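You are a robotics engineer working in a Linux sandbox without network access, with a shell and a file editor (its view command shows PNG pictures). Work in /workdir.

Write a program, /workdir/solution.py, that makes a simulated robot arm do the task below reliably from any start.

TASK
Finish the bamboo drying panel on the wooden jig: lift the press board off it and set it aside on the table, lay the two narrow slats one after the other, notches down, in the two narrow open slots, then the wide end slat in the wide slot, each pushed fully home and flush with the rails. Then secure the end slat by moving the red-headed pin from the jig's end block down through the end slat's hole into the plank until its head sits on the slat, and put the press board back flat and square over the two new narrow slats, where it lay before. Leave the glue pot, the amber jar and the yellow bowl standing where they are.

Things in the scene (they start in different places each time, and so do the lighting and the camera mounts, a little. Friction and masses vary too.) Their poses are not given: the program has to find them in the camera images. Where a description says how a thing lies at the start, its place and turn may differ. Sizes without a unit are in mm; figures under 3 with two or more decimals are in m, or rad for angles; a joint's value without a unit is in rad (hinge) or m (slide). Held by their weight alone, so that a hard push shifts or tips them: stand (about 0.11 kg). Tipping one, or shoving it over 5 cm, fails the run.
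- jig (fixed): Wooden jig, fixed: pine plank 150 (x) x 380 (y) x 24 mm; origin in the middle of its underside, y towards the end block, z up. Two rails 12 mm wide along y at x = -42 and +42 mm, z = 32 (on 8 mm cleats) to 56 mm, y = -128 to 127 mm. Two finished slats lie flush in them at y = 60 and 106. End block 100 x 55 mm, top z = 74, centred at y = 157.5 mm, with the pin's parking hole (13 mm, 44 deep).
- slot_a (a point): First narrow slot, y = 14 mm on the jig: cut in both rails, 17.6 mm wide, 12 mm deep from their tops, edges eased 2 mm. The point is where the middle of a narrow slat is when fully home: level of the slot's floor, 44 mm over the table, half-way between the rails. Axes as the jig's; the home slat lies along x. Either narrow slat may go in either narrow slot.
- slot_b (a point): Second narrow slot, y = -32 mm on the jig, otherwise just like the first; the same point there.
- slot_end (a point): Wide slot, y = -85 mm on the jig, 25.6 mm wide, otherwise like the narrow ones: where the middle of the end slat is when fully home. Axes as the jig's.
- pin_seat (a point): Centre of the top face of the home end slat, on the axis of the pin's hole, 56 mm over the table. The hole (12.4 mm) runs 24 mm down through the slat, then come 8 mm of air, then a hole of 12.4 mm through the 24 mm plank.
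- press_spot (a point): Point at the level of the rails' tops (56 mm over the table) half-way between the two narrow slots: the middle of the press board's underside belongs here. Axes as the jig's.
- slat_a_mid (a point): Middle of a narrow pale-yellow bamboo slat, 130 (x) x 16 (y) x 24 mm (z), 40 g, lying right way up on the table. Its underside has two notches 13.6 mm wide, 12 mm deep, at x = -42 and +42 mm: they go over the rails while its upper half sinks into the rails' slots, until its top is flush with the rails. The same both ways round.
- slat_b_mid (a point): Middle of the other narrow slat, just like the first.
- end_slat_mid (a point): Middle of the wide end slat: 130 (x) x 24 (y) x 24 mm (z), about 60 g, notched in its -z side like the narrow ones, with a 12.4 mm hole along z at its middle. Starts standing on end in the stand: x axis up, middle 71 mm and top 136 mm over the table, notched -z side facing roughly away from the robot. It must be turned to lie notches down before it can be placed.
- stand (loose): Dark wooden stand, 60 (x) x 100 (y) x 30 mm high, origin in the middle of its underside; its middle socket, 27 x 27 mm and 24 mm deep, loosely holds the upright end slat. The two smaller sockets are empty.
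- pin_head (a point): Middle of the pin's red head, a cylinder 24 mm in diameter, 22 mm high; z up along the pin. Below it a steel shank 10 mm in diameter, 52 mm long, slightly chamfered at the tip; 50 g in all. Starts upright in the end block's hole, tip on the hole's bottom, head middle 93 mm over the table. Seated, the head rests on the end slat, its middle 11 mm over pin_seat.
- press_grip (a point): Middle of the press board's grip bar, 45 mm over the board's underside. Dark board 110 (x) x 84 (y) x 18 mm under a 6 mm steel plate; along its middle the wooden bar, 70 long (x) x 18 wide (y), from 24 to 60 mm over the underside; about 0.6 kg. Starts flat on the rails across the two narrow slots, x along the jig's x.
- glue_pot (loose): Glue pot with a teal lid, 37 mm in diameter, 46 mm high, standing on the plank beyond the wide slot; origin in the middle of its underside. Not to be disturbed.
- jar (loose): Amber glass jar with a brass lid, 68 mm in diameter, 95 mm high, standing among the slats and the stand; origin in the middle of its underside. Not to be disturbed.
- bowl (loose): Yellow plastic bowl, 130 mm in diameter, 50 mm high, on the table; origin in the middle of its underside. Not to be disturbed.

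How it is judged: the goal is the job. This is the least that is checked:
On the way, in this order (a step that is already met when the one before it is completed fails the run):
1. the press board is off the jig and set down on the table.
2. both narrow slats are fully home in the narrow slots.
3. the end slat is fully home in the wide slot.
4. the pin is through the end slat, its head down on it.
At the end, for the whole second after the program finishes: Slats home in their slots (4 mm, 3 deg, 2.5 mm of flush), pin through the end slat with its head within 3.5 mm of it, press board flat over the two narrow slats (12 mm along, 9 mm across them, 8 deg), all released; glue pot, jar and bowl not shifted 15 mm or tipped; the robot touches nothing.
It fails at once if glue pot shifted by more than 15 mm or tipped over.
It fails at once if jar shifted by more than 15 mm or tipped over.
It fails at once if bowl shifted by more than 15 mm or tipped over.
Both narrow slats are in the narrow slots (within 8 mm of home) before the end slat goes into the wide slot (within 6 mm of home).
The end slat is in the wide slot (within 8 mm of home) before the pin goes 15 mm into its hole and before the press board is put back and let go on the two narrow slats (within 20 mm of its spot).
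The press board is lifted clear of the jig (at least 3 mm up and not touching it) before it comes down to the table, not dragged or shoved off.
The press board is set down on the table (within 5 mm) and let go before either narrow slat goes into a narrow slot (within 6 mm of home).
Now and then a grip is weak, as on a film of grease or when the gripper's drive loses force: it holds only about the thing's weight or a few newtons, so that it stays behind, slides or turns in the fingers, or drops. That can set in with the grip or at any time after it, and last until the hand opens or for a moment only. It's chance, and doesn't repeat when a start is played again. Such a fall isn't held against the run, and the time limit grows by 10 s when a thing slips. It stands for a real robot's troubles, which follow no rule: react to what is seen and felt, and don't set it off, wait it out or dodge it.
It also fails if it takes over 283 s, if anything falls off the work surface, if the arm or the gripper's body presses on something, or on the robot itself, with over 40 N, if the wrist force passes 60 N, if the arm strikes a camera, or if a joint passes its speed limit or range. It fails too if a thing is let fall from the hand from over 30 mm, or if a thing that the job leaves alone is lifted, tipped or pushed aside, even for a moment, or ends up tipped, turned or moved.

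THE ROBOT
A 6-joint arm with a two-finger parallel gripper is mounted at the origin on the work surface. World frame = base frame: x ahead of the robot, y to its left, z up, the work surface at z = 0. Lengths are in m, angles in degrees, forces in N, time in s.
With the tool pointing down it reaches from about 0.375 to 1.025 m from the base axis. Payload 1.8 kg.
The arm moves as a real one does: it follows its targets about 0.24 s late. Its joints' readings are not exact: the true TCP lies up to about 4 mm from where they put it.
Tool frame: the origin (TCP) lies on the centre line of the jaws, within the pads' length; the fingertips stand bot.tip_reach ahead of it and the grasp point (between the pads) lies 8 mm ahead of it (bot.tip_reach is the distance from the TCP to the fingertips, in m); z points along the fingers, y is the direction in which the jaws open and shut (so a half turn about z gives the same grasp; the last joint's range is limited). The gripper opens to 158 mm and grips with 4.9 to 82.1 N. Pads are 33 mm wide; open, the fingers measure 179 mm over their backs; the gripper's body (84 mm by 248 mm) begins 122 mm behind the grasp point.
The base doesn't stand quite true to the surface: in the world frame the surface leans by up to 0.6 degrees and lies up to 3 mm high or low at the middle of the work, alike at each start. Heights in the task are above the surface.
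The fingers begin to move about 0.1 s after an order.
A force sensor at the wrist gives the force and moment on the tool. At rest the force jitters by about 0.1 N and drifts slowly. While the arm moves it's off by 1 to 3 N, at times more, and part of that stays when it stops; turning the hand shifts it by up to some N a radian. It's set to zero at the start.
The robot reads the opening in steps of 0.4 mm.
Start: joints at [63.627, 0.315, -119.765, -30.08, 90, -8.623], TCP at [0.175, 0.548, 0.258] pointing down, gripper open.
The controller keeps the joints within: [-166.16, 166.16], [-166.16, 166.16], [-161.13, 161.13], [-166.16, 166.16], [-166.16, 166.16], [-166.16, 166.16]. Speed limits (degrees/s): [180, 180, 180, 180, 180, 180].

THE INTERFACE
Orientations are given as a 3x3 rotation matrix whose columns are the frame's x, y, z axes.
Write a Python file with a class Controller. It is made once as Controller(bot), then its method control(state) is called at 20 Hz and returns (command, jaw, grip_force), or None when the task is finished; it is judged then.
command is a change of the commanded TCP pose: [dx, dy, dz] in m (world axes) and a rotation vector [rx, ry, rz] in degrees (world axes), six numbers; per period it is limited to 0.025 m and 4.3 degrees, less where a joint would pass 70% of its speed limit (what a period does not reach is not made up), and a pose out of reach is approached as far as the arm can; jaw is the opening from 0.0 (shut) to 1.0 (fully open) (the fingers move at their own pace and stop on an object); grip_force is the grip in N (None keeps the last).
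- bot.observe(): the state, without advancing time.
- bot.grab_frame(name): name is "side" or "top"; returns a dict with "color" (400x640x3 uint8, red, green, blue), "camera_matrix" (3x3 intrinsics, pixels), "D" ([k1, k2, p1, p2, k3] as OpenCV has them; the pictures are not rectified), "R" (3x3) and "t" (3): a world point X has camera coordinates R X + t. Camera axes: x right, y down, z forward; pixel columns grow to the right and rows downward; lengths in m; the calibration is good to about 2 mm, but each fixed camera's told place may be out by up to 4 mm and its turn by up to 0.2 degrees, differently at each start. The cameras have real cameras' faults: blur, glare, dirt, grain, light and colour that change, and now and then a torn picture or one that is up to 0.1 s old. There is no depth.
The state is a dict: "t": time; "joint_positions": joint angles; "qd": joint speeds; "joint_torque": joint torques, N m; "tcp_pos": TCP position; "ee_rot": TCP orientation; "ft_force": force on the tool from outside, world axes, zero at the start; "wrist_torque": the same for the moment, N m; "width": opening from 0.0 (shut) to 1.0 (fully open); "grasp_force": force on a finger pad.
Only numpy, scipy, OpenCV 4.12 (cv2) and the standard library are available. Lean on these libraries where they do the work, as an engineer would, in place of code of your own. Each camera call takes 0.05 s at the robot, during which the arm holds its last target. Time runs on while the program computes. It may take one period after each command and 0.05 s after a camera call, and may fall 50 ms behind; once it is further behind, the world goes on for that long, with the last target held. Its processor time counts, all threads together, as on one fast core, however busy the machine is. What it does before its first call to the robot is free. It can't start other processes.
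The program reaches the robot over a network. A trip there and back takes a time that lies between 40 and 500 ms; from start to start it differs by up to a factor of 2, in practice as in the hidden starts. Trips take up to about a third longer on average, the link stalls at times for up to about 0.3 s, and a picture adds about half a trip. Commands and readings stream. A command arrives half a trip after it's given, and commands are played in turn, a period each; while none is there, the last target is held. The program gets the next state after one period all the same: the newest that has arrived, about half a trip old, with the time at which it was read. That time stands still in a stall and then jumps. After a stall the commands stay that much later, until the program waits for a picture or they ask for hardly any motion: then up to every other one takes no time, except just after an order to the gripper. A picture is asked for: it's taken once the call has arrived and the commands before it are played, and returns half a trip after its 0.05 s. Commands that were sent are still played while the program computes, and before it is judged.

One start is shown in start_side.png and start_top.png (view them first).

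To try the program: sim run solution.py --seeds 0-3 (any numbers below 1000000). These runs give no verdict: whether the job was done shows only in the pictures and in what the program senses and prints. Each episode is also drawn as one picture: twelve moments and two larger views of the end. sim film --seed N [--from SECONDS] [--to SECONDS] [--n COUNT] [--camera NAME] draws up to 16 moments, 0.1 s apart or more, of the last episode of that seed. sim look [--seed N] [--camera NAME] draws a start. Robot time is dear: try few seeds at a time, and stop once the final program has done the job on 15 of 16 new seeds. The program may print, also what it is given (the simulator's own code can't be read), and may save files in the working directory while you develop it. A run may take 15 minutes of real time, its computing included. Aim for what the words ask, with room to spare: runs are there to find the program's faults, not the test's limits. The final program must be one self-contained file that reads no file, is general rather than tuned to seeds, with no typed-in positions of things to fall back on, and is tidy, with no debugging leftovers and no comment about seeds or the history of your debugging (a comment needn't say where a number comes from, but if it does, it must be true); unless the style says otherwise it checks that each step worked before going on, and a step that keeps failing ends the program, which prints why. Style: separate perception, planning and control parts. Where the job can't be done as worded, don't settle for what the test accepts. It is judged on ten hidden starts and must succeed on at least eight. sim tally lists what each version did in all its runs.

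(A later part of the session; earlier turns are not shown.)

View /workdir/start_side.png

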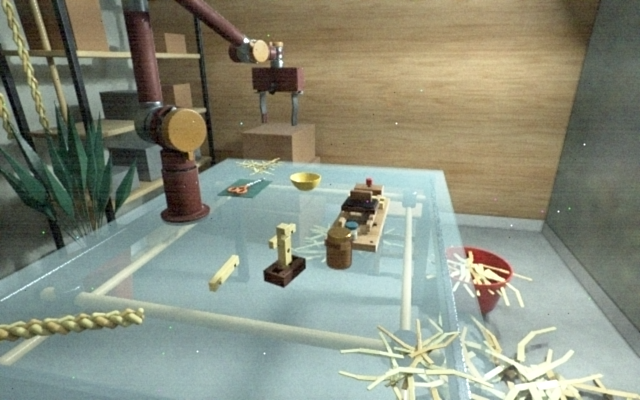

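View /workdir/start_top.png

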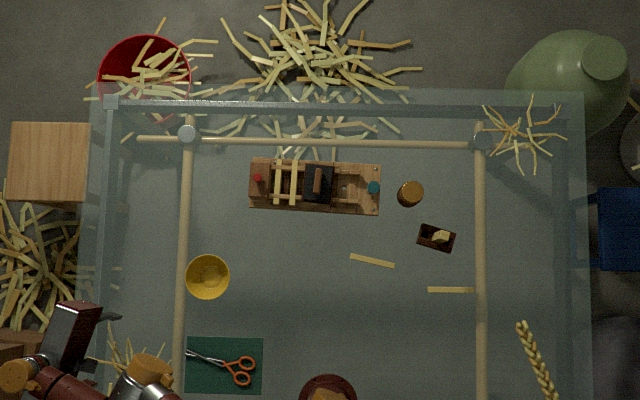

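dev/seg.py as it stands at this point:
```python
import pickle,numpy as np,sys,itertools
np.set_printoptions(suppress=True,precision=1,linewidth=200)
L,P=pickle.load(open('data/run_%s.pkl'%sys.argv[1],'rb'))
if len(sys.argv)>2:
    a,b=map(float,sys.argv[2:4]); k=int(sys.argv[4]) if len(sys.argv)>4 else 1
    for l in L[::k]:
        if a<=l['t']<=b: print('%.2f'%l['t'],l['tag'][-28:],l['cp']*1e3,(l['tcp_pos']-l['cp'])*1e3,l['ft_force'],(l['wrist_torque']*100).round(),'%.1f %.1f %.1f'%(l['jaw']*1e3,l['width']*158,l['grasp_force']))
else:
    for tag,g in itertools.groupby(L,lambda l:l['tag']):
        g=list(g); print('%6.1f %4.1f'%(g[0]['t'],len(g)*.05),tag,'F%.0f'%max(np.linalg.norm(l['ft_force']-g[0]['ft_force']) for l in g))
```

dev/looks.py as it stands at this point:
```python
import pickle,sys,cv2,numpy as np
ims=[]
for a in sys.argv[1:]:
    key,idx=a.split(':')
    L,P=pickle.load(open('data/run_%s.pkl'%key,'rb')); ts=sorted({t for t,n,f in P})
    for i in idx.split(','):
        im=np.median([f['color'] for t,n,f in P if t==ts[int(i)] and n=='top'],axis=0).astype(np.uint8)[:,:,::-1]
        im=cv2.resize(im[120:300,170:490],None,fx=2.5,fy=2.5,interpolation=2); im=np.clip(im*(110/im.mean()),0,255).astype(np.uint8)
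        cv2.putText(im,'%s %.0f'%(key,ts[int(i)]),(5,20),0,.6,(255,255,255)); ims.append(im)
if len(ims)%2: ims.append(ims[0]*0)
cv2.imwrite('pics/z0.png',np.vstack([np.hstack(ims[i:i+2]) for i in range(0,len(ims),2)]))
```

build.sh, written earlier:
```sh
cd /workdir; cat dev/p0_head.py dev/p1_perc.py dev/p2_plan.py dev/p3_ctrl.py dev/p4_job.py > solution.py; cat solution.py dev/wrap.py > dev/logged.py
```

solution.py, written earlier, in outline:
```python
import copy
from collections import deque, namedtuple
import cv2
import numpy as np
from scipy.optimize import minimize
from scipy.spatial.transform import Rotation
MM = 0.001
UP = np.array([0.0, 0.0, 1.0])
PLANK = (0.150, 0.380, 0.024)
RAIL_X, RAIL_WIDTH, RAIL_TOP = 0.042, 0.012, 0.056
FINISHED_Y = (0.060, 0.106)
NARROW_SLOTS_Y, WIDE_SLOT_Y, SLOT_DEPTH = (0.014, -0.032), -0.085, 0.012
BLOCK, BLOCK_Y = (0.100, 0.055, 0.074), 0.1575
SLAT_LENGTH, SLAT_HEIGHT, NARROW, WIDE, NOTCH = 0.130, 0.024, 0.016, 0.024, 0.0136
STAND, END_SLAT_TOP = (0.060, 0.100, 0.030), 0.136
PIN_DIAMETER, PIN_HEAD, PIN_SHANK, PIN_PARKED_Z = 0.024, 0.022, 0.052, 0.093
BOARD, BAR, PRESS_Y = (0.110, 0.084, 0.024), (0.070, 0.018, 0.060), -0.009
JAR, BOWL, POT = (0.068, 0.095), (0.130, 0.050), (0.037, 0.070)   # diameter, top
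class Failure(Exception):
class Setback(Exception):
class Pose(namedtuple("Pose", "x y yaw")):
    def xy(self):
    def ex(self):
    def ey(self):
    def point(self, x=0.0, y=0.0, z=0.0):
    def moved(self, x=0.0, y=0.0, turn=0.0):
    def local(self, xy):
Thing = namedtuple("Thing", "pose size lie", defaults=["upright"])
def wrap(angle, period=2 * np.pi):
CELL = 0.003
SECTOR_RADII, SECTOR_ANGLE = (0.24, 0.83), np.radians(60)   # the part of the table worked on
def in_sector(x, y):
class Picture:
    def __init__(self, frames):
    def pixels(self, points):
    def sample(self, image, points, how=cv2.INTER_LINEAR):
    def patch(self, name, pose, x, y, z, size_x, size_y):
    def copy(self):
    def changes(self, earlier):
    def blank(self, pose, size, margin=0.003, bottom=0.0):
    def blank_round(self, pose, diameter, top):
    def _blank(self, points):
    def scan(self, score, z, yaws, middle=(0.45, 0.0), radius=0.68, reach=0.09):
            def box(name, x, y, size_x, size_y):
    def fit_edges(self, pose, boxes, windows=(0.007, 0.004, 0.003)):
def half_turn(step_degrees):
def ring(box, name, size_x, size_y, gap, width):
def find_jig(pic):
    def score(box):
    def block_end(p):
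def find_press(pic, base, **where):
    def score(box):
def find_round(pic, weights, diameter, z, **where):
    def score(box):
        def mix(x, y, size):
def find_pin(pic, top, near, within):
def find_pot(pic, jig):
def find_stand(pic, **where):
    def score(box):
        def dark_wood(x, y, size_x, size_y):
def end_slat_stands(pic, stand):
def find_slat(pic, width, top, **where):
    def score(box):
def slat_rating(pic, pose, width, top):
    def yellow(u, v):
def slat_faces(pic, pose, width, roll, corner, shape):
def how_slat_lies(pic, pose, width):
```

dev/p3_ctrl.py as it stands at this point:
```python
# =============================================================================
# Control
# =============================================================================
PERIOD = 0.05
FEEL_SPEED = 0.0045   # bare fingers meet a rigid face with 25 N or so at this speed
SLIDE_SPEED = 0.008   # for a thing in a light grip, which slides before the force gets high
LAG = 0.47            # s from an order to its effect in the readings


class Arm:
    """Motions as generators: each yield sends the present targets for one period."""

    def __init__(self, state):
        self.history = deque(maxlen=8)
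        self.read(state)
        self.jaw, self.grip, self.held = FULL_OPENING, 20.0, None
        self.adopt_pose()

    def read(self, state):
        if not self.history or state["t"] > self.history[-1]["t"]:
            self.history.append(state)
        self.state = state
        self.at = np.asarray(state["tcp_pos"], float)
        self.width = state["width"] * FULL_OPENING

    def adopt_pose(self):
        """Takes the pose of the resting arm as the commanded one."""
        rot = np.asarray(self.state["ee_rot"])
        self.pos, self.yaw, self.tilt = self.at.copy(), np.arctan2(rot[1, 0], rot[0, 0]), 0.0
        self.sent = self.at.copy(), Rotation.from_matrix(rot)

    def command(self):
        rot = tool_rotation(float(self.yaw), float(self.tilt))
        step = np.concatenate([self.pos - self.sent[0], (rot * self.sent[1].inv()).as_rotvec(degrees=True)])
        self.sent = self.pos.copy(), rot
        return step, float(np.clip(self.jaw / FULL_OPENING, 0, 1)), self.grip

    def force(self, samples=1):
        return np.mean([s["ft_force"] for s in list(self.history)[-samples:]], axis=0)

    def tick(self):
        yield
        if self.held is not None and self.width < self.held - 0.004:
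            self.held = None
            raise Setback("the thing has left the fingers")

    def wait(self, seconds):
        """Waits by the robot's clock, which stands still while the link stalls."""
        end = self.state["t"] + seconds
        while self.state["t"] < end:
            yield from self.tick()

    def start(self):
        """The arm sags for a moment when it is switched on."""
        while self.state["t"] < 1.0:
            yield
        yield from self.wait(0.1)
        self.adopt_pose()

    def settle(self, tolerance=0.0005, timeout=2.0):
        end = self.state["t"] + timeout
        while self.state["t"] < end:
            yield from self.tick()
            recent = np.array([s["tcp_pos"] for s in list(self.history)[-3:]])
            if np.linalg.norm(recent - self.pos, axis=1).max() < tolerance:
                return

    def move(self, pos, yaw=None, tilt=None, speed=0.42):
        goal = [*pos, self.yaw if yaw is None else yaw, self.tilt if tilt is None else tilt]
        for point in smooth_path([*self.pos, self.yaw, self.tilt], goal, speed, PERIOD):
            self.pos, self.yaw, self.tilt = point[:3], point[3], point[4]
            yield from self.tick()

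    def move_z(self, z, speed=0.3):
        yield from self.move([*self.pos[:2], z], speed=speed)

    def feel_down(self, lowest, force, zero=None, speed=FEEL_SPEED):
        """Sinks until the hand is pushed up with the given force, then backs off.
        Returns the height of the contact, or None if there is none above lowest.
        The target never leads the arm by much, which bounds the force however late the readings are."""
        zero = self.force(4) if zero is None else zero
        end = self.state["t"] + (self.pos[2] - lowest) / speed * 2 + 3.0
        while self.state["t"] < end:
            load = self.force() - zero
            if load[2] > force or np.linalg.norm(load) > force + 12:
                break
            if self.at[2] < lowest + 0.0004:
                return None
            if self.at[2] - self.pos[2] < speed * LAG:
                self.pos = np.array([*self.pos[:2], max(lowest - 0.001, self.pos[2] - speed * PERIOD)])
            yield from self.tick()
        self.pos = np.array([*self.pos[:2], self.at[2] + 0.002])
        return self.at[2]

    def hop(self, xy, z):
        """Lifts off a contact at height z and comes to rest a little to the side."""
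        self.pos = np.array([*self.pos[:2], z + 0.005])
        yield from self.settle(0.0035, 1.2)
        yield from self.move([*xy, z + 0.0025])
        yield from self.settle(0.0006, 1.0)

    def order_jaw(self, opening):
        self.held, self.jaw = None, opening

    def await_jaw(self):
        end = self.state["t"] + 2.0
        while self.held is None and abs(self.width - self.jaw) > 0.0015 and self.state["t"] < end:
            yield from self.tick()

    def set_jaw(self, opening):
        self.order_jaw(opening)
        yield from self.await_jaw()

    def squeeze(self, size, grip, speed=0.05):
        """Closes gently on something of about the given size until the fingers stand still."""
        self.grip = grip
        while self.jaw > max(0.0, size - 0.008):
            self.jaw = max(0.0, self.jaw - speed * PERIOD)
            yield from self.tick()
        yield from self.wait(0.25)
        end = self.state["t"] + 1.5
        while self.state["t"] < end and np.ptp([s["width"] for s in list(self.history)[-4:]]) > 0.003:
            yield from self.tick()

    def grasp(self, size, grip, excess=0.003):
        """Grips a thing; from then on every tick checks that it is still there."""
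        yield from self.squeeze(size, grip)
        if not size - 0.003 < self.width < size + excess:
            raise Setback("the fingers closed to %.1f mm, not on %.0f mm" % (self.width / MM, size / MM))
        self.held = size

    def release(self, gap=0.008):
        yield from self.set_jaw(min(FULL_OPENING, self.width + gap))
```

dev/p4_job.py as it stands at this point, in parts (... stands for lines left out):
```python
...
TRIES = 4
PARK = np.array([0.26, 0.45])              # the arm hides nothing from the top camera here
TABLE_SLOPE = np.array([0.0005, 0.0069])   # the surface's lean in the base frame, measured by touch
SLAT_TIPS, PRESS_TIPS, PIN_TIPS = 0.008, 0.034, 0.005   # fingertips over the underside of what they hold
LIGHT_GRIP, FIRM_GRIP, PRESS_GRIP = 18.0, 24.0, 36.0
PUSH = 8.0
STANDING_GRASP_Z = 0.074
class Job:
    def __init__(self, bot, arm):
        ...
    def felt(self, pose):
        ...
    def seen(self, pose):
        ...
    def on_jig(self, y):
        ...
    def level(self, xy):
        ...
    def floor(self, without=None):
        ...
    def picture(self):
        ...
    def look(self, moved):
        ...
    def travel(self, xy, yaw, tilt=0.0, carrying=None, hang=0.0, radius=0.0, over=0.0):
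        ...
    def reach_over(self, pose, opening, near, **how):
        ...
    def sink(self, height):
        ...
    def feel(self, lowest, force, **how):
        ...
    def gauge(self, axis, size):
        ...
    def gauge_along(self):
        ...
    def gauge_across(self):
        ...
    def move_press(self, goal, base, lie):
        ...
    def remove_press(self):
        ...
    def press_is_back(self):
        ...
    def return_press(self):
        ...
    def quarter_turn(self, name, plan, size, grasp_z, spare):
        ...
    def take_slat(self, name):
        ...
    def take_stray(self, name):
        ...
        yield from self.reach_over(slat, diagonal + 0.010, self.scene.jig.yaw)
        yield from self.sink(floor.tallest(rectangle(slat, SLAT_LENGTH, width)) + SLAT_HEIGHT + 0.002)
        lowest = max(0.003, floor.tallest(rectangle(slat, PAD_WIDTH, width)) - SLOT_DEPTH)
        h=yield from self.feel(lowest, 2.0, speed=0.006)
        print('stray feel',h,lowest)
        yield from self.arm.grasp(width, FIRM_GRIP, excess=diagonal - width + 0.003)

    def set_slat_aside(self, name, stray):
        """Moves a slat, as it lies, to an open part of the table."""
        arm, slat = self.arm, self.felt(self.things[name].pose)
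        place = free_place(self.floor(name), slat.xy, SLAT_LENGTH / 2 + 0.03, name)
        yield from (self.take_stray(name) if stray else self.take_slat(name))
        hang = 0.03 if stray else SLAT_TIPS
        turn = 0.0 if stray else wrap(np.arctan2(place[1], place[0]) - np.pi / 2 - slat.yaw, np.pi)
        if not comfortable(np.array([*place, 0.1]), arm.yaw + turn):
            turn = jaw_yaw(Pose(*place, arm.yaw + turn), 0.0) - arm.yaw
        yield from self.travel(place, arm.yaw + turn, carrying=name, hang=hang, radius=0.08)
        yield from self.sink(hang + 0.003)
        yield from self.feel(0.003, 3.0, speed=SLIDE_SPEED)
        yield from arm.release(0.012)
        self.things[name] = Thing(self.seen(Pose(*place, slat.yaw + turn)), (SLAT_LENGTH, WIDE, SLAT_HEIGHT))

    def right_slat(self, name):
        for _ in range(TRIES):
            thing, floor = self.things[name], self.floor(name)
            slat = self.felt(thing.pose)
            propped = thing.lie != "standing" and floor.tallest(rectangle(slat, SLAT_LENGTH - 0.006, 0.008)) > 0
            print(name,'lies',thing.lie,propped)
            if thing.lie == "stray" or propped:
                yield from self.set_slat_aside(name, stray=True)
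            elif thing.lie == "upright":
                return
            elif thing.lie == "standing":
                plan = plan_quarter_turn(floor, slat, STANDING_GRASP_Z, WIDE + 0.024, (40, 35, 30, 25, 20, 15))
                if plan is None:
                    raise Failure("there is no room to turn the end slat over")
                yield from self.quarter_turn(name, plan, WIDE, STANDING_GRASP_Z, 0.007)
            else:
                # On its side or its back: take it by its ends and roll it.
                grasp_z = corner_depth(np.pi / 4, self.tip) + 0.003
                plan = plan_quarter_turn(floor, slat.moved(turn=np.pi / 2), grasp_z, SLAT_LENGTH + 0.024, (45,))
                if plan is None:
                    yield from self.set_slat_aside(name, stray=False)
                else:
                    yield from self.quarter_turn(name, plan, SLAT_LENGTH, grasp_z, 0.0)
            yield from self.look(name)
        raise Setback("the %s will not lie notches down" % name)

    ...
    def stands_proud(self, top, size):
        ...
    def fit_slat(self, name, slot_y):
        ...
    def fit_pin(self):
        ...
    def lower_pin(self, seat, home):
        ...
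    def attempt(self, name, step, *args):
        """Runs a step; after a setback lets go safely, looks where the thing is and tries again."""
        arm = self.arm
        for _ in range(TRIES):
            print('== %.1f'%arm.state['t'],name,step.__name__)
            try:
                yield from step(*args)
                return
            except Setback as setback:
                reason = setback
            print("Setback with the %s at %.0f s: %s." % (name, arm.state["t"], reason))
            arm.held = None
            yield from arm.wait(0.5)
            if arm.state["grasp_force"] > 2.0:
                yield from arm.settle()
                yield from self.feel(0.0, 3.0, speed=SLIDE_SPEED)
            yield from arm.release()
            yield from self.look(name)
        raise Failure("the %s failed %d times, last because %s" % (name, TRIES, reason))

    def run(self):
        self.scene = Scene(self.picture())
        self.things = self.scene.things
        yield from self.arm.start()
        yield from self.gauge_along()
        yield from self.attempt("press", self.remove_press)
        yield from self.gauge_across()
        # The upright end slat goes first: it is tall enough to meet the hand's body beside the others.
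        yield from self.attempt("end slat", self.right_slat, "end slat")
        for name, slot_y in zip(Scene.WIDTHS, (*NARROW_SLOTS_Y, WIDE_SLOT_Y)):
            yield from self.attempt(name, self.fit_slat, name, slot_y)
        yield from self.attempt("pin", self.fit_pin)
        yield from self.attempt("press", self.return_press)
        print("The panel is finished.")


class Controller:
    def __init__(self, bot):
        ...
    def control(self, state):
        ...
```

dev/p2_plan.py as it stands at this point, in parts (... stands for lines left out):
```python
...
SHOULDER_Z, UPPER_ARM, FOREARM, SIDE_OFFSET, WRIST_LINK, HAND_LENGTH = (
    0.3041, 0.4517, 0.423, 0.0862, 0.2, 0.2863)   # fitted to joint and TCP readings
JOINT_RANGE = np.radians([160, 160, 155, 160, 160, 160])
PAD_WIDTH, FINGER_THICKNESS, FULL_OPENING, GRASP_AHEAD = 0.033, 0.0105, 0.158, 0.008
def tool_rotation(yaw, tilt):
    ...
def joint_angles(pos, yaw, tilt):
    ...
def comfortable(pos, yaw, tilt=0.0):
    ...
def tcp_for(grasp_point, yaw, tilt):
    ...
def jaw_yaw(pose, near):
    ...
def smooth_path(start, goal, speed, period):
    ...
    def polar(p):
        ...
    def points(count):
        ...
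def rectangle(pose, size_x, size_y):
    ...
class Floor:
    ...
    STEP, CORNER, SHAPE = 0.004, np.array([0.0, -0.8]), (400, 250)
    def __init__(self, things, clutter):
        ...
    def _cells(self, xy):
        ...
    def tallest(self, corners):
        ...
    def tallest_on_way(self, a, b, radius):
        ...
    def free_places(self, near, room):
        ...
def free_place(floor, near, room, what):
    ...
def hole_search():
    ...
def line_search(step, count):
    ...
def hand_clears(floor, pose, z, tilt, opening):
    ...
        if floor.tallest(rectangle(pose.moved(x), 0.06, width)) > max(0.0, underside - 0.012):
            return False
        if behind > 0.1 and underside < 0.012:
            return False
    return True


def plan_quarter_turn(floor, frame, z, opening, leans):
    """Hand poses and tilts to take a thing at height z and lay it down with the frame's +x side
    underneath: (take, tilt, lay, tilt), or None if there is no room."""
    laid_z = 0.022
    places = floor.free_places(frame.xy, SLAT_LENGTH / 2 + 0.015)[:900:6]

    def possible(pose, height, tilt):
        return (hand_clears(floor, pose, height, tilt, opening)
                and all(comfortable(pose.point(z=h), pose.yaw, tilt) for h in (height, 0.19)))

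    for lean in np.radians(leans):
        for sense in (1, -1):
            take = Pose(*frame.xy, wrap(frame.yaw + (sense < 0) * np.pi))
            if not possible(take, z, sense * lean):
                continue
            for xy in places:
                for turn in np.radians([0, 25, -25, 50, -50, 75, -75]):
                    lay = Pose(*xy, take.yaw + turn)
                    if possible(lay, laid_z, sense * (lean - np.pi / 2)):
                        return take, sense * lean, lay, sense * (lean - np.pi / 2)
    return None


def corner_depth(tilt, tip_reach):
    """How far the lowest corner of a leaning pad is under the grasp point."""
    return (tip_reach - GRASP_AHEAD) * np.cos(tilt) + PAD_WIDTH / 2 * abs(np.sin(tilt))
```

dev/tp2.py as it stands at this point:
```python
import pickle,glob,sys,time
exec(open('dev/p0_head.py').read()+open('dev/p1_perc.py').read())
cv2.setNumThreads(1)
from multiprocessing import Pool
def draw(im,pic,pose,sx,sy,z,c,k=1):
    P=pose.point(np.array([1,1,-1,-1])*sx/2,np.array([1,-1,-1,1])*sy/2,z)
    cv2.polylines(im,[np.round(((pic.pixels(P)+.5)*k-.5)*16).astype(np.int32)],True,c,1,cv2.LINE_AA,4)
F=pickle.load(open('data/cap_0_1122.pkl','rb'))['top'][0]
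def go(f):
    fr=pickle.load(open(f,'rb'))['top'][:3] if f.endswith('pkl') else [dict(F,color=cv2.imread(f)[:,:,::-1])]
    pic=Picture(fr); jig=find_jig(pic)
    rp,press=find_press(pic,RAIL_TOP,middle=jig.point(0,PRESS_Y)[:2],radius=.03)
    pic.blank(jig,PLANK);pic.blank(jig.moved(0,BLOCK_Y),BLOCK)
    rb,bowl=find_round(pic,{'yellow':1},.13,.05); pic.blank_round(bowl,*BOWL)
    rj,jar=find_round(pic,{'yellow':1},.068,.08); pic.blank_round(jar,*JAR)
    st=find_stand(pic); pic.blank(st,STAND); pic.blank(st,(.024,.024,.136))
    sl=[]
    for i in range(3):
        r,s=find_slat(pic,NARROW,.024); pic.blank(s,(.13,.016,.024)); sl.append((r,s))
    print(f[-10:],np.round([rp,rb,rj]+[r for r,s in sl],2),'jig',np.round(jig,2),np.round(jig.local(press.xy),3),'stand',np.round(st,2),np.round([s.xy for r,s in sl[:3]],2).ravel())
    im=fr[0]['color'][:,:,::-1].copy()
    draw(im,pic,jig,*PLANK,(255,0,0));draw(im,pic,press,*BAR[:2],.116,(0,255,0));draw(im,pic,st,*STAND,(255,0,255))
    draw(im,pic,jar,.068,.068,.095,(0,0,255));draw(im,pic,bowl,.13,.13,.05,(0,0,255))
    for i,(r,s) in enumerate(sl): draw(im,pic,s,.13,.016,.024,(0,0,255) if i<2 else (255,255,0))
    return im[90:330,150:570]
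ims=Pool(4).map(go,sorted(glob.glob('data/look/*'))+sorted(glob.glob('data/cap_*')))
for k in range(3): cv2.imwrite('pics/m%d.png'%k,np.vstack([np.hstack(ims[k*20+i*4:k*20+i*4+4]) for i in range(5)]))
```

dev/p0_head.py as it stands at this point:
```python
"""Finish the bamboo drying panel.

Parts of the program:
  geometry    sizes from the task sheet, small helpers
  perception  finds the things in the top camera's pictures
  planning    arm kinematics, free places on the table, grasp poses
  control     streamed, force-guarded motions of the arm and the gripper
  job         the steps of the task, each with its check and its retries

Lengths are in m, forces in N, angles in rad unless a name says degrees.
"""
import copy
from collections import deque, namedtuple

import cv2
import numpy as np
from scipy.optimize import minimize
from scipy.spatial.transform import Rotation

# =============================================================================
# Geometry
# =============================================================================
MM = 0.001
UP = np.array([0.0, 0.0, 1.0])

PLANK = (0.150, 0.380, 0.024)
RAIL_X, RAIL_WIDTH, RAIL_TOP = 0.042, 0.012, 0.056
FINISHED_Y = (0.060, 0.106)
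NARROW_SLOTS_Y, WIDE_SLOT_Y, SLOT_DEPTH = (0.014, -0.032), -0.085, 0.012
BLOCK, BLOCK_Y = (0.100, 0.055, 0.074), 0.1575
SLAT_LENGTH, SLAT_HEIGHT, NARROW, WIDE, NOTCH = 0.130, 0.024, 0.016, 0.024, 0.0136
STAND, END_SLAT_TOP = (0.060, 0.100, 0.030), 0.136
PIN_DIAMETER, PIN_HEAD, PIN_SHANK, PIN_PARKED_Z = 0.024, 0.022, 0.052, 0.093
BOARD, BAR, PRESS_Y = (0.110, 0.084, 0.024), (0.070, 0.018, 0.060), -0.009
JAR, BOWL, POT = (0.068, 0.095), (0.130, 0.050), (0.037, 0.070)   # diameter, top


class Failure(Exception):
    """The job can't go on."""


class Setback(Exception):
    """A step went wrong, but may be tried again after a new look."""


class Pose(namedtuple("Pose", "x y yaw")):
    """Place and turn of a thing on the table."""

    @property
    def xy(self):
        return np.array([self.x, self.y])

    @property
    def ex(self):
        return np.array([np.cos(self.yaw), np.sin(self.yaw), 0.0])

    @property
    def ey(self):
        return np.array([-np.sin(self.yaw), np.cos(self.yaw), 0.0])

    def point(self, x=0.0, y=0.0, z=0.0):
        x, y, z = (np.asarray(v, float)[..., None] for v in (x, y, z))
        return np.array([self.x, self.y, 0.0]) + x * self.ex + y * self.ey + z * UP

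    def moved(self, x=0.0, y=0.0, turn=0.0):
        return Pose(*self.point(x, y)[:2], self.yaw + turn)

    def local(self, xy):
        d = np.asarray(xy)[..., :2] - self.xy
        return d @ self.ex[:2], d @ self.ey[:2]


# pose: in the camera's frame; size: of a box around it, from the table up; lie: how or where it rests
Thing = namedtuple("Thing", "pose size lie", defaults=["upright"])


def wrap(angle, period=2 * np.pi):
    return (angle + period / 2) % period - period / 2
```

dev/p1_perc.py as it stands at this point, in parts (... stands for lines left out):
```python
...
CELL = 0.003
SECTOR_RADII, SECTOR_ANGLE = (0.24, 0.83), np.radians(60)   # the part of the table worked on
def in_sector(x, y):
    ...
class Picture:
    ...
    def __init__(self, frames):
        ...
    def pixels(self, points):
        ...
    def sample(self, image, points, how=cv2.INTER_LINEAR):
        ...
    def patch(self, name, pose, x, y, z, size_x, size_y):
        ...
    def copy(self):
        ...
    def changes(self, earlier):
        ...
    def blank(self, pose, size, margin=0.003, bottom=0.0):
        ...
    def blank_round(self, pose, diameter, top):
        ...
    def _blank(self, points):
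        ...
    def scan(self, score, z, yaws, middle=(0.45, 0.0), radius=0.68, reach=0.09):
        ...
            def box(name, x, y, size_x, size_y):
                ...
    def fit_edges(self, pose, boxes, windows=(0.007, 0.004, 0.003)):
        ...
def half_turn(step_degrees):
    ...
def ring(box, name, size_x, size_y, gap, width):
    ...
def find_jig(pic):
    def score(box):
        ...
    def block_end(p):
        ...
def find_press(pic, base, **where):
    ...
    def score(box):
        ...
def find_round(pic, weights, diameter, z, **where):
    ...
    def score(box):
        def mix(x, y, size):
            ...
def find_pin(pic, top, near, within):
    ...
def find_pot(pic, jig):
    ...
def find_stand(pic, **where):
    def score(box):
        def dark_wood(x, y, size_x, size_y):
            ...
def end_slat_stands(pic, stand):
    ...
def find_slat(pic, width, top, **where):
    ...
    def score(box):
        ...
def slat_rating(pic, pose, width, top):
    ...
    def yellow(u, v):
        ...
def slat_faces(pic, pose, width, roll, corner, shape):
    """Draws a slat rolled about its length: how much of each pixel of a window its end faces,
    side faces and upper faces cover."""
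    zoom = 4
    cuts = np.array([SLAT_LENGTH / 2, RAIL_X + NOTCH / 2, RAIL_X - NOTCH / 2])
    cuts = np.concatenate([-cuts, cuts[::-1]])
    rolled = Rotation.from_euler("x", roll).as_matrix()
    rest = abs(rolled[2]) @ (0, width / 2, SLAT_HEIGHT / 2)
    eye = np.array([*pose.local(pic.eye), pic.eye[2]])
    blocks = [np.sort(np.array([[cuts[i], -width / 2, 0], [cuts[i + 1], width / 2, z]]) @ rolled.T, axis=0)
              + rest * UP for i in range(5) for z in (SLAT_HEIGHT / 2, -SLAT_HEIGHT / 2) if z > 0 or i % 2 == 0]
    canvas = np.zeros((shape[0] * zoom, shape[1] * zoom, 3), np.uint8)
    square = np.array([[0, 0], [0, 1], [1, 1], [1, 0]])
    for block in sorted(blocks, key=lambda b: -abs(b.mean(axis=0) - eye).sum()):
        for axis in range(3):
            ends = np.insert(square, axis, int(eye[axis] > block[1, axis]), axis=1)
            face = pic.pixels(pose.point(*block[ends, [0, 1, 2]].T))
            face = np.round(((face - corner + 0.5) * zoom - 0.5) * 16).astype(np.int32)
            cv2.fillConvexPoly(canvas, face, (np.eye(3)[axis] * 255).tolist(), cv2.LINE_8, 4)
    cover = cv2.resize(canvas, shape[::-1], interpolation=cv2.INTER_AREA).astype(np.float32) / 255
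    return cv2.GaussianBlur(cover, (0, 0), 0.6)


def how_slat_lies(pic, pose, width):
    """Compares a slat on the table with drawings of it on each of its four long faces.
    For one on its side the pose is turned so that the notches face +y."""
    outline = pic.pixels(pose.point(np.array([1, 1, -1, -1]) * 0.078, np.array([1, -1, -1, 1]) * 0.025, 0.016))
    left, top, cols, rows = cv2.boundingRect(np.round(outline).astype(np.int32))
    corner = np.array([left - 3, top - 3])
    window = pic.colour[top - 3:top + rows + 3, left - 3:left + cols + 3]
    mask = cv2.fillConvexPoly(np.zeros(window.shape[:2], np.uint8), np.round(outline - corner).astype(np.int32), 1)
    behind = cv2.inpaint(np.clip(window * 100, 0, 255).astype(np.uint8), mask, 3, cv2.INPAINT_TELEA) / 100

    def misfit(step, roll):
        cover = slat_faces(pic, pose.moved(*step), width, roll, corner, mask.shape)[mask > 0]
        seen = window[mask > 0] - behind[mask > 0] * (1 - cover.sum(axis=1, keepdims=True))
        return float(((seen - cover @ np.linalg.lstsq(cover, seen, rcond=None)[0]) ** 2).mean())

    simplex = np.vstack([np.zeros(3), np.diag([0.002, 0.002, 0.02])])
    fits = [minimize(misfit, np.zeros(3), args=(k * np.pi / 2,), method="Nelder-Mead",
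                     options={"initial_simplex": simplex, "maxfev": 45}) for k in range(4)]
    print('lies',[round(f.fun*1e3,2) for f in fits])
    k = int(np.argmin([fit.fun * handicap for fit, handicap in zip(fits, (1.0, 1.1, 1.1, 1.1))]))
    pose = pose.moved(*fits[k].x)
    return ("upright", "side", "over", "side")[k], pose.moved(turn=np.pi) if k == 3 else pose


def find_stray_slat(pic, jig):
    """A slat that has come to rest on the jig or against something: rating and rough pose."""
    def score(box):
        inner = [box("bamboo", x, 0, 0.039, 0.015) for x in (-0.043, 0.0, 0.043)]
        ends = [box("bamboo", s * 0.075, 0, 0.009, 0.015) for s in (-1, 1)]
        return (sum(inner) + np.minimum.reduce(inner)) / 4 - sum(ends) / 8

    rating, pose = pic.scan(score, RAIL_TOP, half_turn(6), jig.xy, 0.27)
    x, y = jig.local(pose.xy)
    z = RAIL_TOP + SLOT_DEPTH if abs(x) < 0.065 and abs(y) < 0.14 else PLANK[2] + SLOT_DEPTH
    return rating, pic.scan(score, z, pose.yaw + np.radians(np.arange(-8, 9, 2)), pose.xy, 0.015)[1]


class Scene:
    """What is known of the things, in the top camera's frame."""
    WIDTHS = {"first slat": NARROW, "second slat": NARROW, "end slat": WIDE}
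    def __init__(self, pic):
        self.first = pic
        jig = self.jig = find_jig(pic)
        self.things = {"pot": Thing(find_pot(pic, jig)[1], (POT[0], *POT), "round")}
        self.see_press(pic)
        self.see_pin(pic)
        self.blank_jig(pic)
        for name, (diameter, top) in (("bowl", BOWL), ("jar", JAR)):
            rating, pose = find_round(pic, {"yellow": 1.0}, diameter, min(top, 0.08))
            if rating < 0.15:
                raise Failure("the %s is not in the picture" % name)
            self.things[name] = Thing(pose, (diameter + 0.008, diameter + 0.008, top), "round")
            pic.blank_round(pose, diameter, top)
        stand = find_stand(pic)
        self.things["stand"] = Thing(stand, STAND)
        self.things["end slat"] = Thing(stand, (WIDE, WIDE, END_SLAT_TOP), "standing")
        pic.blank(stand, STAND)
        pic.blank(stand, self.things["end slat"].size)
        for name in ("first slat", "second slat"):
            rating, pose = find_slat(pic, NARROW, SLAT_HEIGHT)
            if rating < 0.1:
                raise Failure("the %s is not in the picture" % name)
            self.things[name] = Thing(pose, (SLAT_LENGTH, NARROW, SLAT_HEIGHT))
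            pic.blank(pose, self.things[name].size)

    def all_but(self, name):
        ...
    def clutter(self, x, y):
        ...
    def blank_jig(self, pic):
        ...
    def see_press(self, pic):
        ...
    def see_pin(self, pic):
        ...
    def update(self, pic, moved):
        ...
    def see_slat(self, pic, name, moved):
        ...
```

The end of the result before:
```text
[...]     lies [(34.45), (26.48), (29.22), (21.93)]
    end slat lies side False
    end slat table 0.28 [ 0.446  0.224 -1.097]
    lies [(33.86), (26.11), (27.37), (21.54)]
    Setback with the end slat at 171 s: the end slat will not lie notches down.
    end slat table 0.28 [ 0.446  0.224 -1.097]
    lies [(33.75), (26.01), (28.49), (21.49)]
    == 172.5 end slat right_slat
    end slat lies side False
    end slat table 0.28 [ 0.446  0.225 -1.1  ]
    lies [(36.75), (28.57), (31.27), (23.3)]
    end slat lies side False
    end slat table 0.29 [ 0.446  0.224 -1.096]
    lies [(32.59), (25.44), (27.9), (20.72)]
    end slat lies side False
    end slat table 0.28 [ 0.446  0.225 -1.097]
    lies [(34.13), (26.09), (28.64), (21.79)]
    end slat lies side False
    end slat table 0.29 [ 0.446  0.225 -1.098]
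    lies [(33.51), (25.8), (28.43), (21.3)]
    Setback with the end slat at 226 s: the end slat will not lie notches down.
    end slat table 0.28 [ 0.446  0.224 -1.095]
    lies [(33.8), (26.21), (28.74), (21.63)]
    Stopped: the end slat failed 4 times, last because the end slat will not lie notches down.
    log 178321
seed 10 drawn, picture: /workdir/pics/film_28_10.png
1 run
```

```bash
cd /workdir; python3 dev/seg.py 218087 0 3.2 1;  python3 dev/seg.py 218087 6.5 8 6; echo; cp data/old/run_98773.pkl data/; python3 dev/seg.py 98773 0 3.2; python3 dev/looks.py 178321:1,2 218087:1
```

View /workdir/pics/z0.png

```text
0.00 start [174.4 545.8 256.1] [0. 0. 0.] [0. 0. 0.] [1. 0. 0.] 158.0 158.1 0.0
2.42 start/wait [174.4 545.8 256.1] [0.  0.1 0.1] [0.  0.1 0. ] [ 1. -0.  0.] 158.0 158.1 0.0
2.48 start/wait [174.4 545.8 256.1] [0.  0.1 0.1] [-0.   0.2 -0.1] [ 0. -0. -0.] 158.0 158.1 0.0
2.53 along/reach_over/travel/move [175.1 545.8 256. ] [-0.7  0.1  0.1] [0.  0.2 0.1] [-0. -0. -0.] 93.0 158.1 0.0
2.58 along/reach_over/travel/move [177.2 545.4 255.6] [-2.7  0.5  0.6] [-0.   0.1  0.1] [-0. -0. -0.] 93.0 158.1 0.0
2.62 along/reach_over/travel/move [180.6 544.7 254.9] [-6.2  1.2  1.3] [-0.   0.3 -0.1] [ 2. -0. -0.] 93.0 158.1 0.0
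2.67 along/reach_over/travel/move [185.4 543.8 253.9] [-10.8   2.4   2.7] [ 0.2 -0.5 -0.2] [-6.  0. -0.] 93.0 158.1 0.0
2.73 along/reach_over/travel/move [191.4 542.5 252.6] [-16.2   5.1   5.6] [-0.3 -0.2  0.4] [1. 2. 1.] 93.0 158.1 0.0
2.77 along/reach_over/travel/move [198.8 540.9 251. ] [-22.9   7.8   8.4] [-0.1  0.2  1. ] [-0. -1. -0.] 93.0 155.8 0.0
2.83 along/reach_over/travel/move [207.3 538.8 249.2] [-31.1  10.6  11.1] [0.3 0.2 0.9] [ 0. -2.  0.] 93.0 143.7 0.0
2.88 along/reach_over/travel/move [217.1 536.3 247.1] [-41.1  12.9  12.5] [-1.   0.5  0.5] [ 0. 10.  1.] 93.0 130.4 0.0
2.93 along/reach_over/travel/move [227.9 533.3 244.8] [-51.1  15.   13.6] [-1.7  0.3  0.1] [-0. 15.  0.] 93.0 115.6 0.0
2.98 along/reach_over/travel/move [239.8 529.8 242.2] [-60.1  17.4  15.5] [-1.3 -0.2 -0.9] [-6.  8. -0.] 93.0 101.9 0.0
3.03 along/reach_over/travel/move [252.6 525.6 239.5] [-69.   21.   18.6] [-0.8 -0.6 -0.3] [-4. 13.  0.] 93.0 96.0 0.0
3.08 along/reach_over/travel/move [266.3 520.8 236.5] [-77.3  25.3  21.8] [-1.7 -0.1 -0.1] [-2. 13.  0.] 93.0 94.2 0.0
3.12 along/reach_over/travel/move [280.8 515.4 233.3] [-86.1  29.9  24.2] [-1.  -0.4  1.9] [ 2. 10.  1.] 93.0 93.4 0.0
3.17 along/reach_over/travel/move [295.9 509.1 230. ] [-93.7  34.   25.2] [-0.7 -0.6  0.1] [-2.  7.  1.] 93.0 93.1 0.0
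6.58 gauge_along/sink/settle [599.3 221.9  85.8] [1.1 1.7 1.7] [-5.9 -0.6  0.2] [-2.  5. -2.] 93.0 93.1 0.0
6.88 gauge_along/sink/settle [599.3 221.9  85.8] [0.9 1.6 1.4] [-5.6 -0.7  0.1] [-2.  5. -1.] 93.0 93.1 0.0
7.18 gauge_along/sink/settle [599.3 221.9  85.8] [0.9 1.6 1.3] [-5.7 -0.8  0. ] [-3.  5. -1.] 93.0 93.1 0.0
7.47 gauge_along/sink/settle [599.3 221.9  85.8] [0.9 1.6 1.3] [-5.6 -0.7  0.2] [-3.  5. -1.] 93.0 93.1 0.0
7.78 gauge_along/feel/feel_down [599.3 221.9  85.2] [0.9 1.6 2. ] [-5.7 -0.9  0.1] [-2.  5. -1.] 93.0 93.1 0.0

0.00 run2/wait [174.4 545.8 256.1] [0. 0. 0.] [0. 0. 0.] [-0.  0.  0.] 158.0 158.1 0.0
0.00 run2/wait [174.4 545.8 256.1] [0. 0. 0.] [0. 0. 0.] [-0.  0.  0.] 158.0 158.1 0.0
0.04 run2/wait [174.4 545.8 256.1] [ 0.1 -0.   0. ] [ 0.1 -0.   0. ] [-1. -2. -0.] 158.0 158.1 0.0
0.09 run2/wait [174.4 545.8 256.1] [0.  0.  0.1] [ 0.   0.2 -0.1] [1. 1. 0.] 158.0 158.1 0.0
0.14 run2/wait [174.4 545.8 256.1] [-0.   0.1  0.1] [-0.1  0.  -0.1] [ 1.  2. -0.] 158.0 158.1 0.0
2.85 run2/gauge_along/travel/move [175.9 547.5 257.4] [-0.6  0.1  0.1] [ 0.  -0.1  0.1] [-2.  0. -1.] 93.0 158.1 0.0
2.90 run2/gauge_along/travel/move [177.9 547.2 257. ] [-2.6  0.5  0.5] [-0.  -0.2  0.1] [-1.  0. -1.] 93.0 158.1 0.0
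2.95 run2/gauge_along/travel/move [181.1 546.6 256.4] [-5.8  1.   1.1] [-0.  -0.2  0.2] [-2.  1.  1.] 93.0 158.1 0.0
3.00 run2/gauge_along/travel/move [185.5 545.8 255.6] [-10.2   1.9   1.9] [ 0.1 -0.1  0.2] [-3.  1.  0.] 93.0 158.1 0.0
3.05 run2/gauge_along/travel/move [191.2 544.6 254.6] [-16.    3.    2.9] [ 0.1 -0.1  0.2] [-2.  0.  0.] 93.0 158.1 0.0
3.10 run2/gauge_along/travel/move [198.1 543.2 253.3] [-22.8   4.4   4.2] [ 0.  -0.1  0. ] [-2.  0. -0.] 93.0 155.8 0.0
3.15 run2/gauge_along/travel/move [206.2 541.4 251.8] [-30.9   6.2   5.6] [ 0.2 -0.1  0.1] [-2.  1.  0.] 93.0 145.9 0.0
3.20 run2/gauge_along/travel/move [215.4 539.2 250.2] [-40.1   8.4   7.3] [-0.2 -0.1  0.2] [-1.  2. -0.] 93.0 132.6 0.0
```

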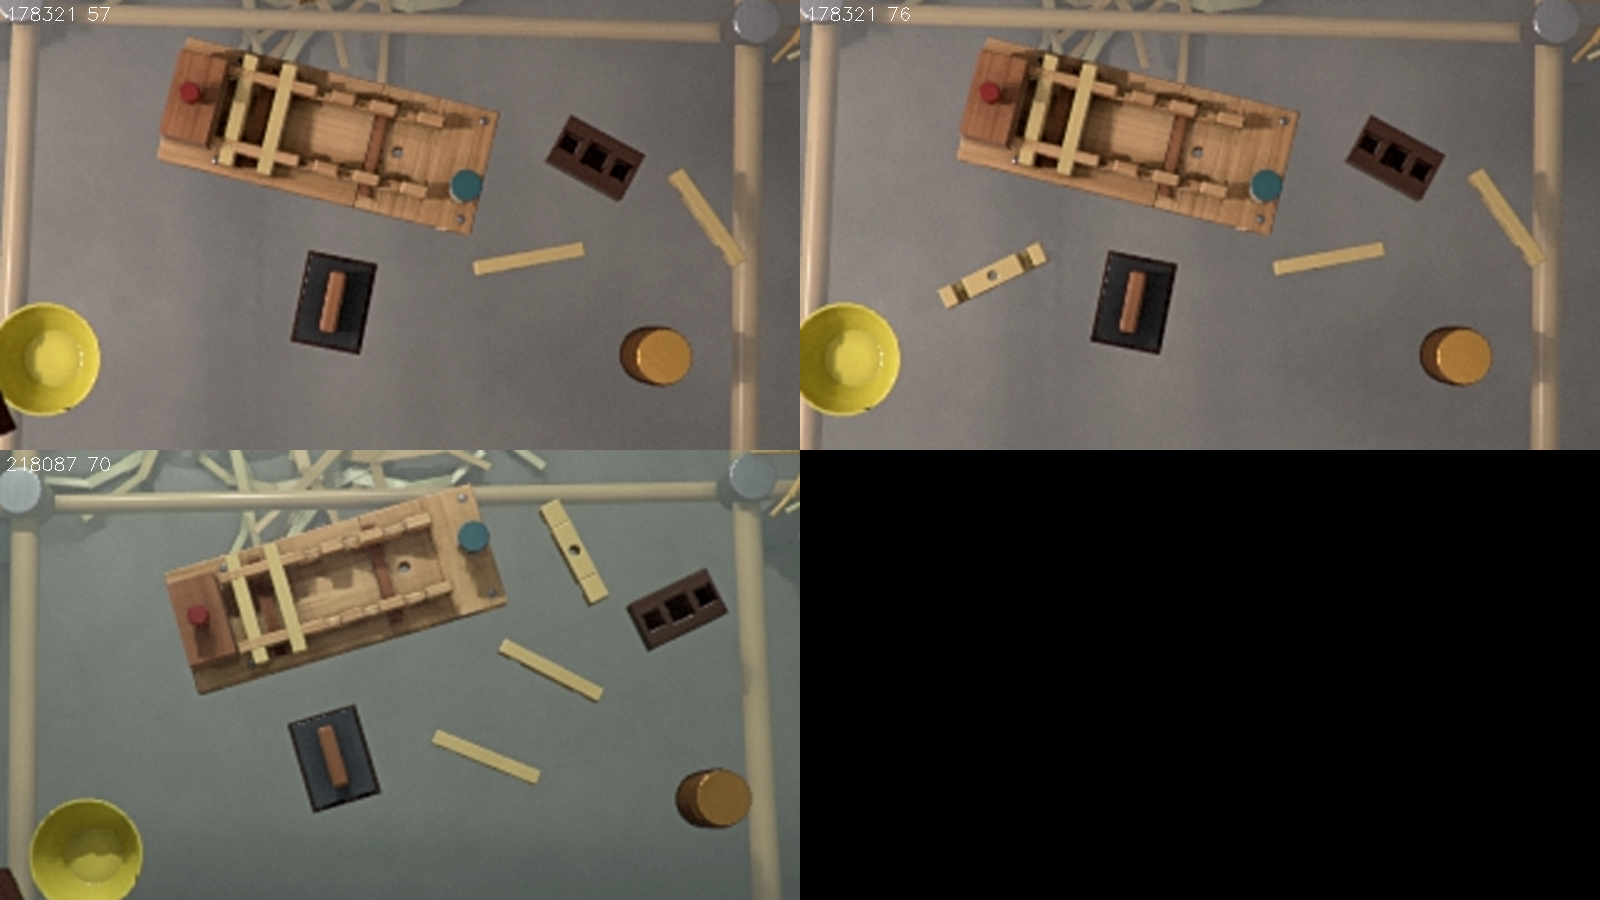

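```bash
cd /workdir; python3 - <<'E'
s=open('dev/p3_ctrl.py').read()
a=s.index("    def start("); b=s.index("    def settle(")
s=s[:a]+'''    def start(self):
        """The arm rises a little to its start pose with the first command."""
        yield from self.wait(1.3)
        self.adopt_pose()

'''+s[b:]
open('dev/p3_ctrl.py','w').write(s)

s=open('dev/p4_job.py').read()
s=s.replace('''        self.scene = Scene(self.picture())
        self.things = self.scene.things
        yield from self.arm.start()
''','''        yield from self.arm.start()
        self.scene = Scene(self.picture())
        self.things = self.scene.things
''')
a=s.index("    def set_slat_aside"); b=s.index("    def right_slat")
s=s[:a]+'''    def move_slat(self, name, goal, hang):
        """Carries a slat in the fingers to a place on the table, as it lay."""
        arm, thing = self.arm, self.things[name]
        yaw = wrap(arm.yaw + goal.yaw - thing.pose.yaw)
        yield from self.travel(goal.xy, yaw, carrying=name, hang=hang, radius=0.08)
        yield from self.sink(hang + 0.003)
        yield from self.feel(0.003, 3.0, speed=SLIDE_SPEED)
        yield from arm.release(0.012)
        self.things[name] = thing._replace(pose=self.seen(goal))

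    def clear_stray(self, name):
        slat = self.felt(self.things[name].pose)
        place = free_place(self.floor(name), slat.xy, SLAT_LENGTH / 2 + 0.03, name)
        yield from self.take_stray(name)
        turn = jaw_yaw(Pose(*place, self.arm.yaw), self.arm.yaw) - self.arm.yaw
        yield from self.move_slat(name, Pose(*place, slat.yaw + turn), 0.03)

    def roll_slat(self, name):
        """Takes a slat by its ends and rolls it onto its +y side, moving it into the open first if need be."""
        slat, floor = self.felt(self.things[name].pose), self.floor(name)
        grasp_z, opening = corner_depth(np.pi / 4, self.tip) + 0.003, SLAT_LENGTH + 0.024
        plan = plan_quarter_turn(floor, slat.moved(turn=np.pi / 2), grasp_z, opening, (45,))
        if plan is None:
            hand = jaw_yaw(slat, self.scene.jig.yaw)
            goal, plan = plan_roll_elsewhere(floor, slat, hand, grasp_z, opening)
            yield from self.take_slat(name)
            yield from self.move_slat(name, goal, SLAT_TIPS)
            yield from self.arm.move_z(self.arm.pos[2] + 0.12)
        yield from self.quarter_turn(name, plan, SLAT_LENGTH, grasp_z, 0.0)

'''+s[b:]
s=s.replace("yield from self.set_slat_aside(name, stray=True)","yield from self.clear_stray(name)")
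a=s.index("                # On its side or its back"); b=s.index("            yield from self.look(name)\n        raise Setback(\"the %s will not")
s=s[:a]+"                yield from self.roll_slat(name)\n"+s[b:]
s=s.replace('raise Setback("the %s will not lie','raise Failure("the %s will not lie')
open('dev/p4_job.py','w').write(s)

s=open('dev/p2_plan.py').read()
a=s.index("def plan_quarter_turn"); b=s.index("def corner_depth")
s=s[:a]+'''def plan_quarter_turn(floor, frame, z, opening, leans, places=None):
    """Hand poses and tilts to take a thing at height z and lay it down with the frame's +x side
    underneath: (take, tilt, lay, tilt), or None if there is no room."""
    if places is None:
        places = floor.free_places(frame.xy, SLAT_LENGTH / 2 + 0.015)[:900:6]

    def possible(pose, height, tilt):
        return (hand_clears(floor, pose, height, tilt, opening)
                and all(comfortable(pose.point(z=h), pose.yaw, tilt) for h in (height, 0.19)))

    for lean, sense in itertools.product(np.radians(leans), (1, -1)):
        take = Pose(*frame.xy, wrap(frame.yaw + (sense < 0) * np.pi))
        if possible(take, z, sense * lean):
            for xy, turn in itertools.product(places, np.radians([0, 25, -25, 50, -50, 75, -75])):
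                lay = Pose(*xy, take.yaw + turn)
                if abs(lay.yaw) < np.pi and possible(lay, 0.022, sense * (lean - np.pi / 2)):
                    return take, sense * lean, lay, sense * (lean - np.pi / 2)
    return None


def plan_roll_elsewhere(floor, slat, hand_yaw, z, opening):
    """A pose to move a slat to, where there is room to roll it, and the plan for that roll."""
    for xy in floor.free_places(slat.xy, SLAT_LENGTH / 2 + 0.035)[:900:6]:
        for turn in np.radians([0, 30, -30, 60, -60, 90, -90, 120, -120]):
            if comfortable(np.array([*xy, 0.1]), hand_yaw + turn):
                goal = Pose(*xy, slat.yaw + turn)
                plan = plan_quarter_turn(floor, goal.moved(turn=np.pi / 2), z, opening, (45,), [xy])
                if plan is not None:
                    return goal, plan
    raise Failure("there is no room to roll a slat over")


'''+s[b:]
open('dev/p2_plan.py','w').write(s)
s=open('dev/p0_head.py').read().replace("import copy\n","import copy\nimport itertools\n");open('dev/p0_head.py','w').write(s)

s=open('dev/p1_perc.py').read()
s=s.replace("shape[1] * zoom, 3), np.uint8)","shape[1] * zoom, 4), np.uint8)")
s=s.replace("            cv2.fillConvexPoly(canvas, face, (np.eye(3)[axis] * 255).tolist(), cv2.LINE_8, 4)","            kind = 3 if axis == 2 and block[1, 2] < 1.5 * rest else axis\n            cv2.fillConvexPoly(canvas, face, (np.eye(4)[kind] * 255).tolist(), cv2.LINE_8, 4)")
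s=s.replace("its end faces,\n    side faces and upper faces cover","its end faces,\n    side faces, upper faces and notch floors cover")
s=s.replace('''cv2.INPAINT_TELEA) / 100
''','''cv2.INPAINT_TELEA) / 100
    hole = np.round(pic.pixels(pose.point(z=SLAT_HEIGHT)) - corner).astype(int)
    cv2.circle(mask, hole.tolist(), 4, 0, -1)
''').replace("(1.0, 1.1, 1.1, 1.1)","(1.0, 1.1, 1.35, 1.1)")
open('dev/p1_perc.py','w').write(s)
E
sh dev/build.sh; cat > dev/tl3.py <<'E'
import pickle,glob,sys,time
sys.path.insert(0,'.')
from solution import *
import solution
cv2.setNumThreads(1)
for f in sorted(glob.glob('data/old/run_*'))+glob.glob('data/run_178321*')+glob.glob('data/run_209863*'):
    L,P=pickle.load(open(f,'rb')); ts=sorted({t for t,n,f in P})
    G=[[f for t,n,f in P if t==t0 and n=='top'] for t0 in ts]
    if len(L)<1500: continue
    print(f); sc=Scene(Picture(G[0]))
    for n in ('first slat','second slat'):
        how_slat_lies(Picture(G[0]),sc.things[n].pose,NARROW)
    if 'old' in f:
        for n in ('first slat','second slat'): sc.things[n]=sc.things[n]._replace(lie='home')
    for g in G[1:(3 if '178321' in f else 2)]: sc.update(Picture(g),'end slat'); print(sc.things['end slat'].lie)
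    for n in ('end slat','first slat'):
        fl=Floor(sc.all_but(n),sc.clutter); s=sc.things[n].pose; t=time.time()
        p=plan_quarter_turn(fl,s.moved(turn=np.pi/2),.0225,.154,(45,)); g=None
        if p is None: g,p=plan_roll_elsewhere(fl,s,jaw_yaw(s,0),.0225,.154)
        print('   ',n,np.round(s,2),g and np.round(g,2),np.round([*p[0],p[1],*p[2]],2),round(time.time()-t,2))
E
python3 dev/tl3.py | sed 's/np.float64//g' | grep -v '^pin\|^stands'
```

```text
data/old/run_105325.pkl
lies [(4.3), (14.0), (5.79), (13.1)]
lies [(1.82), (15.08), (2.06), (13.86)]
end slat table 0.3 [ 0.54  -0.147 -0.267]
lies [(4.43), (9.94), (4.56), (8.67)]
upright
    end slat [ 0.54 -0.15 -0.27] [ 0.54 -0.14  0.78] [ 0.54 -0.14 -0.79 -0.79  0.54 -0.14 -1.23] 0.01
    first slat [ 0.54 -0.32  0.75] None [ 0.54 -0.32 -0.82 -0.79  0.58 -0.33 -2.13] 0.0
data/old/run_108663.pkl
lies [(2.09), (5.35), (2.16), (4.88)]
lies [(3.21), (16.37), (3.44), (14.39)]
end slat table 0.29 [ 0.397  0.196 -0.076]
lies [(11.16), (13.37), (11.54), (14.69)]
upright
    end slat [ 0.4   0.2  -0.08] [0.4  0.18 1.49] [ 0.4   0.18 -0.08 -0.79  0.4   0.18 -0.95] 0.02
    first slat [ 0.61 -0.31 -0.42] [ 0.64 -0.32 -0.42] [ 0.64 -0.32  1.15  0.79  0.64 -0.32 -0.16] 0.01
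data/old/run_136665.pkl
lies [(1.85), (17.83), (2.01), (16.14)]
lies [(6.46), (22.25), (6.71), (24.8)]
end slat table 0.33 [ 0.566 -0.173 -0.285]
lies [(3.52), (9.31), (3.87), (8.19)]
upright
    end slat [ 0.57 -0.17 -0.29] [ 0.58 -0.16 -0.29] [ 0.58 -0.16  1.29  0.79  0.58 -0.16  1.72] 0.01
    first slat [ 0.42 -0.19  1.15] [ 0.67 -0.06  1.15] [ 0.67 -0.06 -0.42 -0.79  0.67 -0.06 -1.3 ] 0.01
data/old/run_180268.pkl
lies [(1.72), (10.52), (1.78), (10.87)]
lies [(12.29), (15.24), (13.26), (14.72)]
end slat table 0.26 [ 0.357 -0.267 -0.124]
lies [(2.78), (5.56), (3.13), (6.35)]
upright
    end slat [ 0.36 -0.27 -0.12] None [ 0.36 -0.27 -1.69 -0.79  0.36 -0.27 -2.13] 0.0
    first slat [ 0.49 -0.23 -1.52] [ 0.47 -0.16 -0.48] [ 0.47 -0.16  1.09  0.79  0.47 -0.16  1.53] 0.01
data/old/run_218087.pkl
lies [(1.32), (16.07), (1.58), (12.63)]
lies [(1.71), (23.79), (2.78), (12.13)]
end slat table 0.27 [ 0.674 -0.21  -0.302]
lies [(6.43), (13.88), (8.65), (12.72)]
upright
    end slat [ 0.67 -0.21 -0.3 ] None [ 0.67 -0.21  1.27  0.79  0.5  -0.38  0.83] 0.0
    first slat [ 0.44 -0.1   1.16] None [ 0.44 -0.1  -0.41 -0.79  0.43 -0.13  0.9 ] 0.01
data/old/run_84141.pkl
lies [(3.24), (14.96), (3.57), (13.63)]
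lies [(3.01), (16.91), (4.19), (14.15)]
end slat table 0.28 [ 0.375 -0.245 -0.036]
lies [(1.85), (4.91), (2.28), (5.37)]
upright
    end slat [ 0.38 -0.24 -0.04] None [ 0.38 -0.24 -1.61 -0.79  0.37 -0.25 -2.04] 0.0
    first slat [ 0.46 -0.14 -0.51] [0.56 0.4  1.58] [ 0.56  0.4   0.01 -0.79  0.56  0.4  -0.86] 0.01
data/old/run_98773.pkl
lies [(3.96), (12.81), (5.15), (12.58)]
lies [(2.42), (17.57), (2.69), (15.73)]
end slat table 0.31 [ 0.503 -0.242 -0.459]
lies [(4.07), (8.0), (4.31), (7.72)]
upright
    end slat [ 0.5  -0.24 -0.46] [0.58 0.36 1.64] [ 0.58  0.36  0.07 -0.79  0.58  0.36 -0.81] 0.01
    first slat [ 0.47 -0.34 -0.3 ] [0.58 0.38 1.79] [ 0.58  0.38  0.22 -0.79  0.58  0.38 -0.65] 0.01
data/run_178321.pkl
lies [(1.74), (11.94), (1.78), (13.43)]
lies [(5.7), (10.39), (6.8), (10.5)]
end slat table 0.21 [ 0.805  0.048 -1.332]
lies [(40.55), (35.51), (11.54), (30.92)]
over
end slat table 0.24 [ 0.447  0.222 -1.098]
lies [(30.83), (23.75), (3.94), (17.61)]
over
    end slat [ 0.45  0.22 -1.1 ] [ 0.44  0.22 -0.05] [ 0.44  0.22 -1.62 -0.79  0.44  0.22 -1.62] 0.01
    first slat [ 0.48 -0.17 -1.37] [ 0.59  0.39 -1.89] [ 0.59  0.39 -0.32  0.79  0.59  0.39  0.12] 0.04
data/run_209863.pkl
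lies [(2.92), (14.17), (3.71), (12.38)]
lies [(4.78), (13.19), (5.16), (13.09)]
end slat table 0.26 [ 0.599 -0.372 -1.049]
lies [(7.9), (10.69), (8.15), (10.22)]
upright
Traceback (most recent call last):
  File "/workdir/dev/tl3.py", line 19, in <module>
    if p is None: g,p=plan_roll_elsewhere(fl,s,jaw_yaw(s,0),.0225,.154)
                      ~~~~~~~~~~~~~~~~~~~^^^^^^^^^^^^^^^^^^^^^^^^^^^^^^
  File "/workdir/solution.py", line 722, in plan_roll_elsewhere
    raise Failure("there is no room to roll a slat over")
solution.Failure: there is no room to roll a slat over
```

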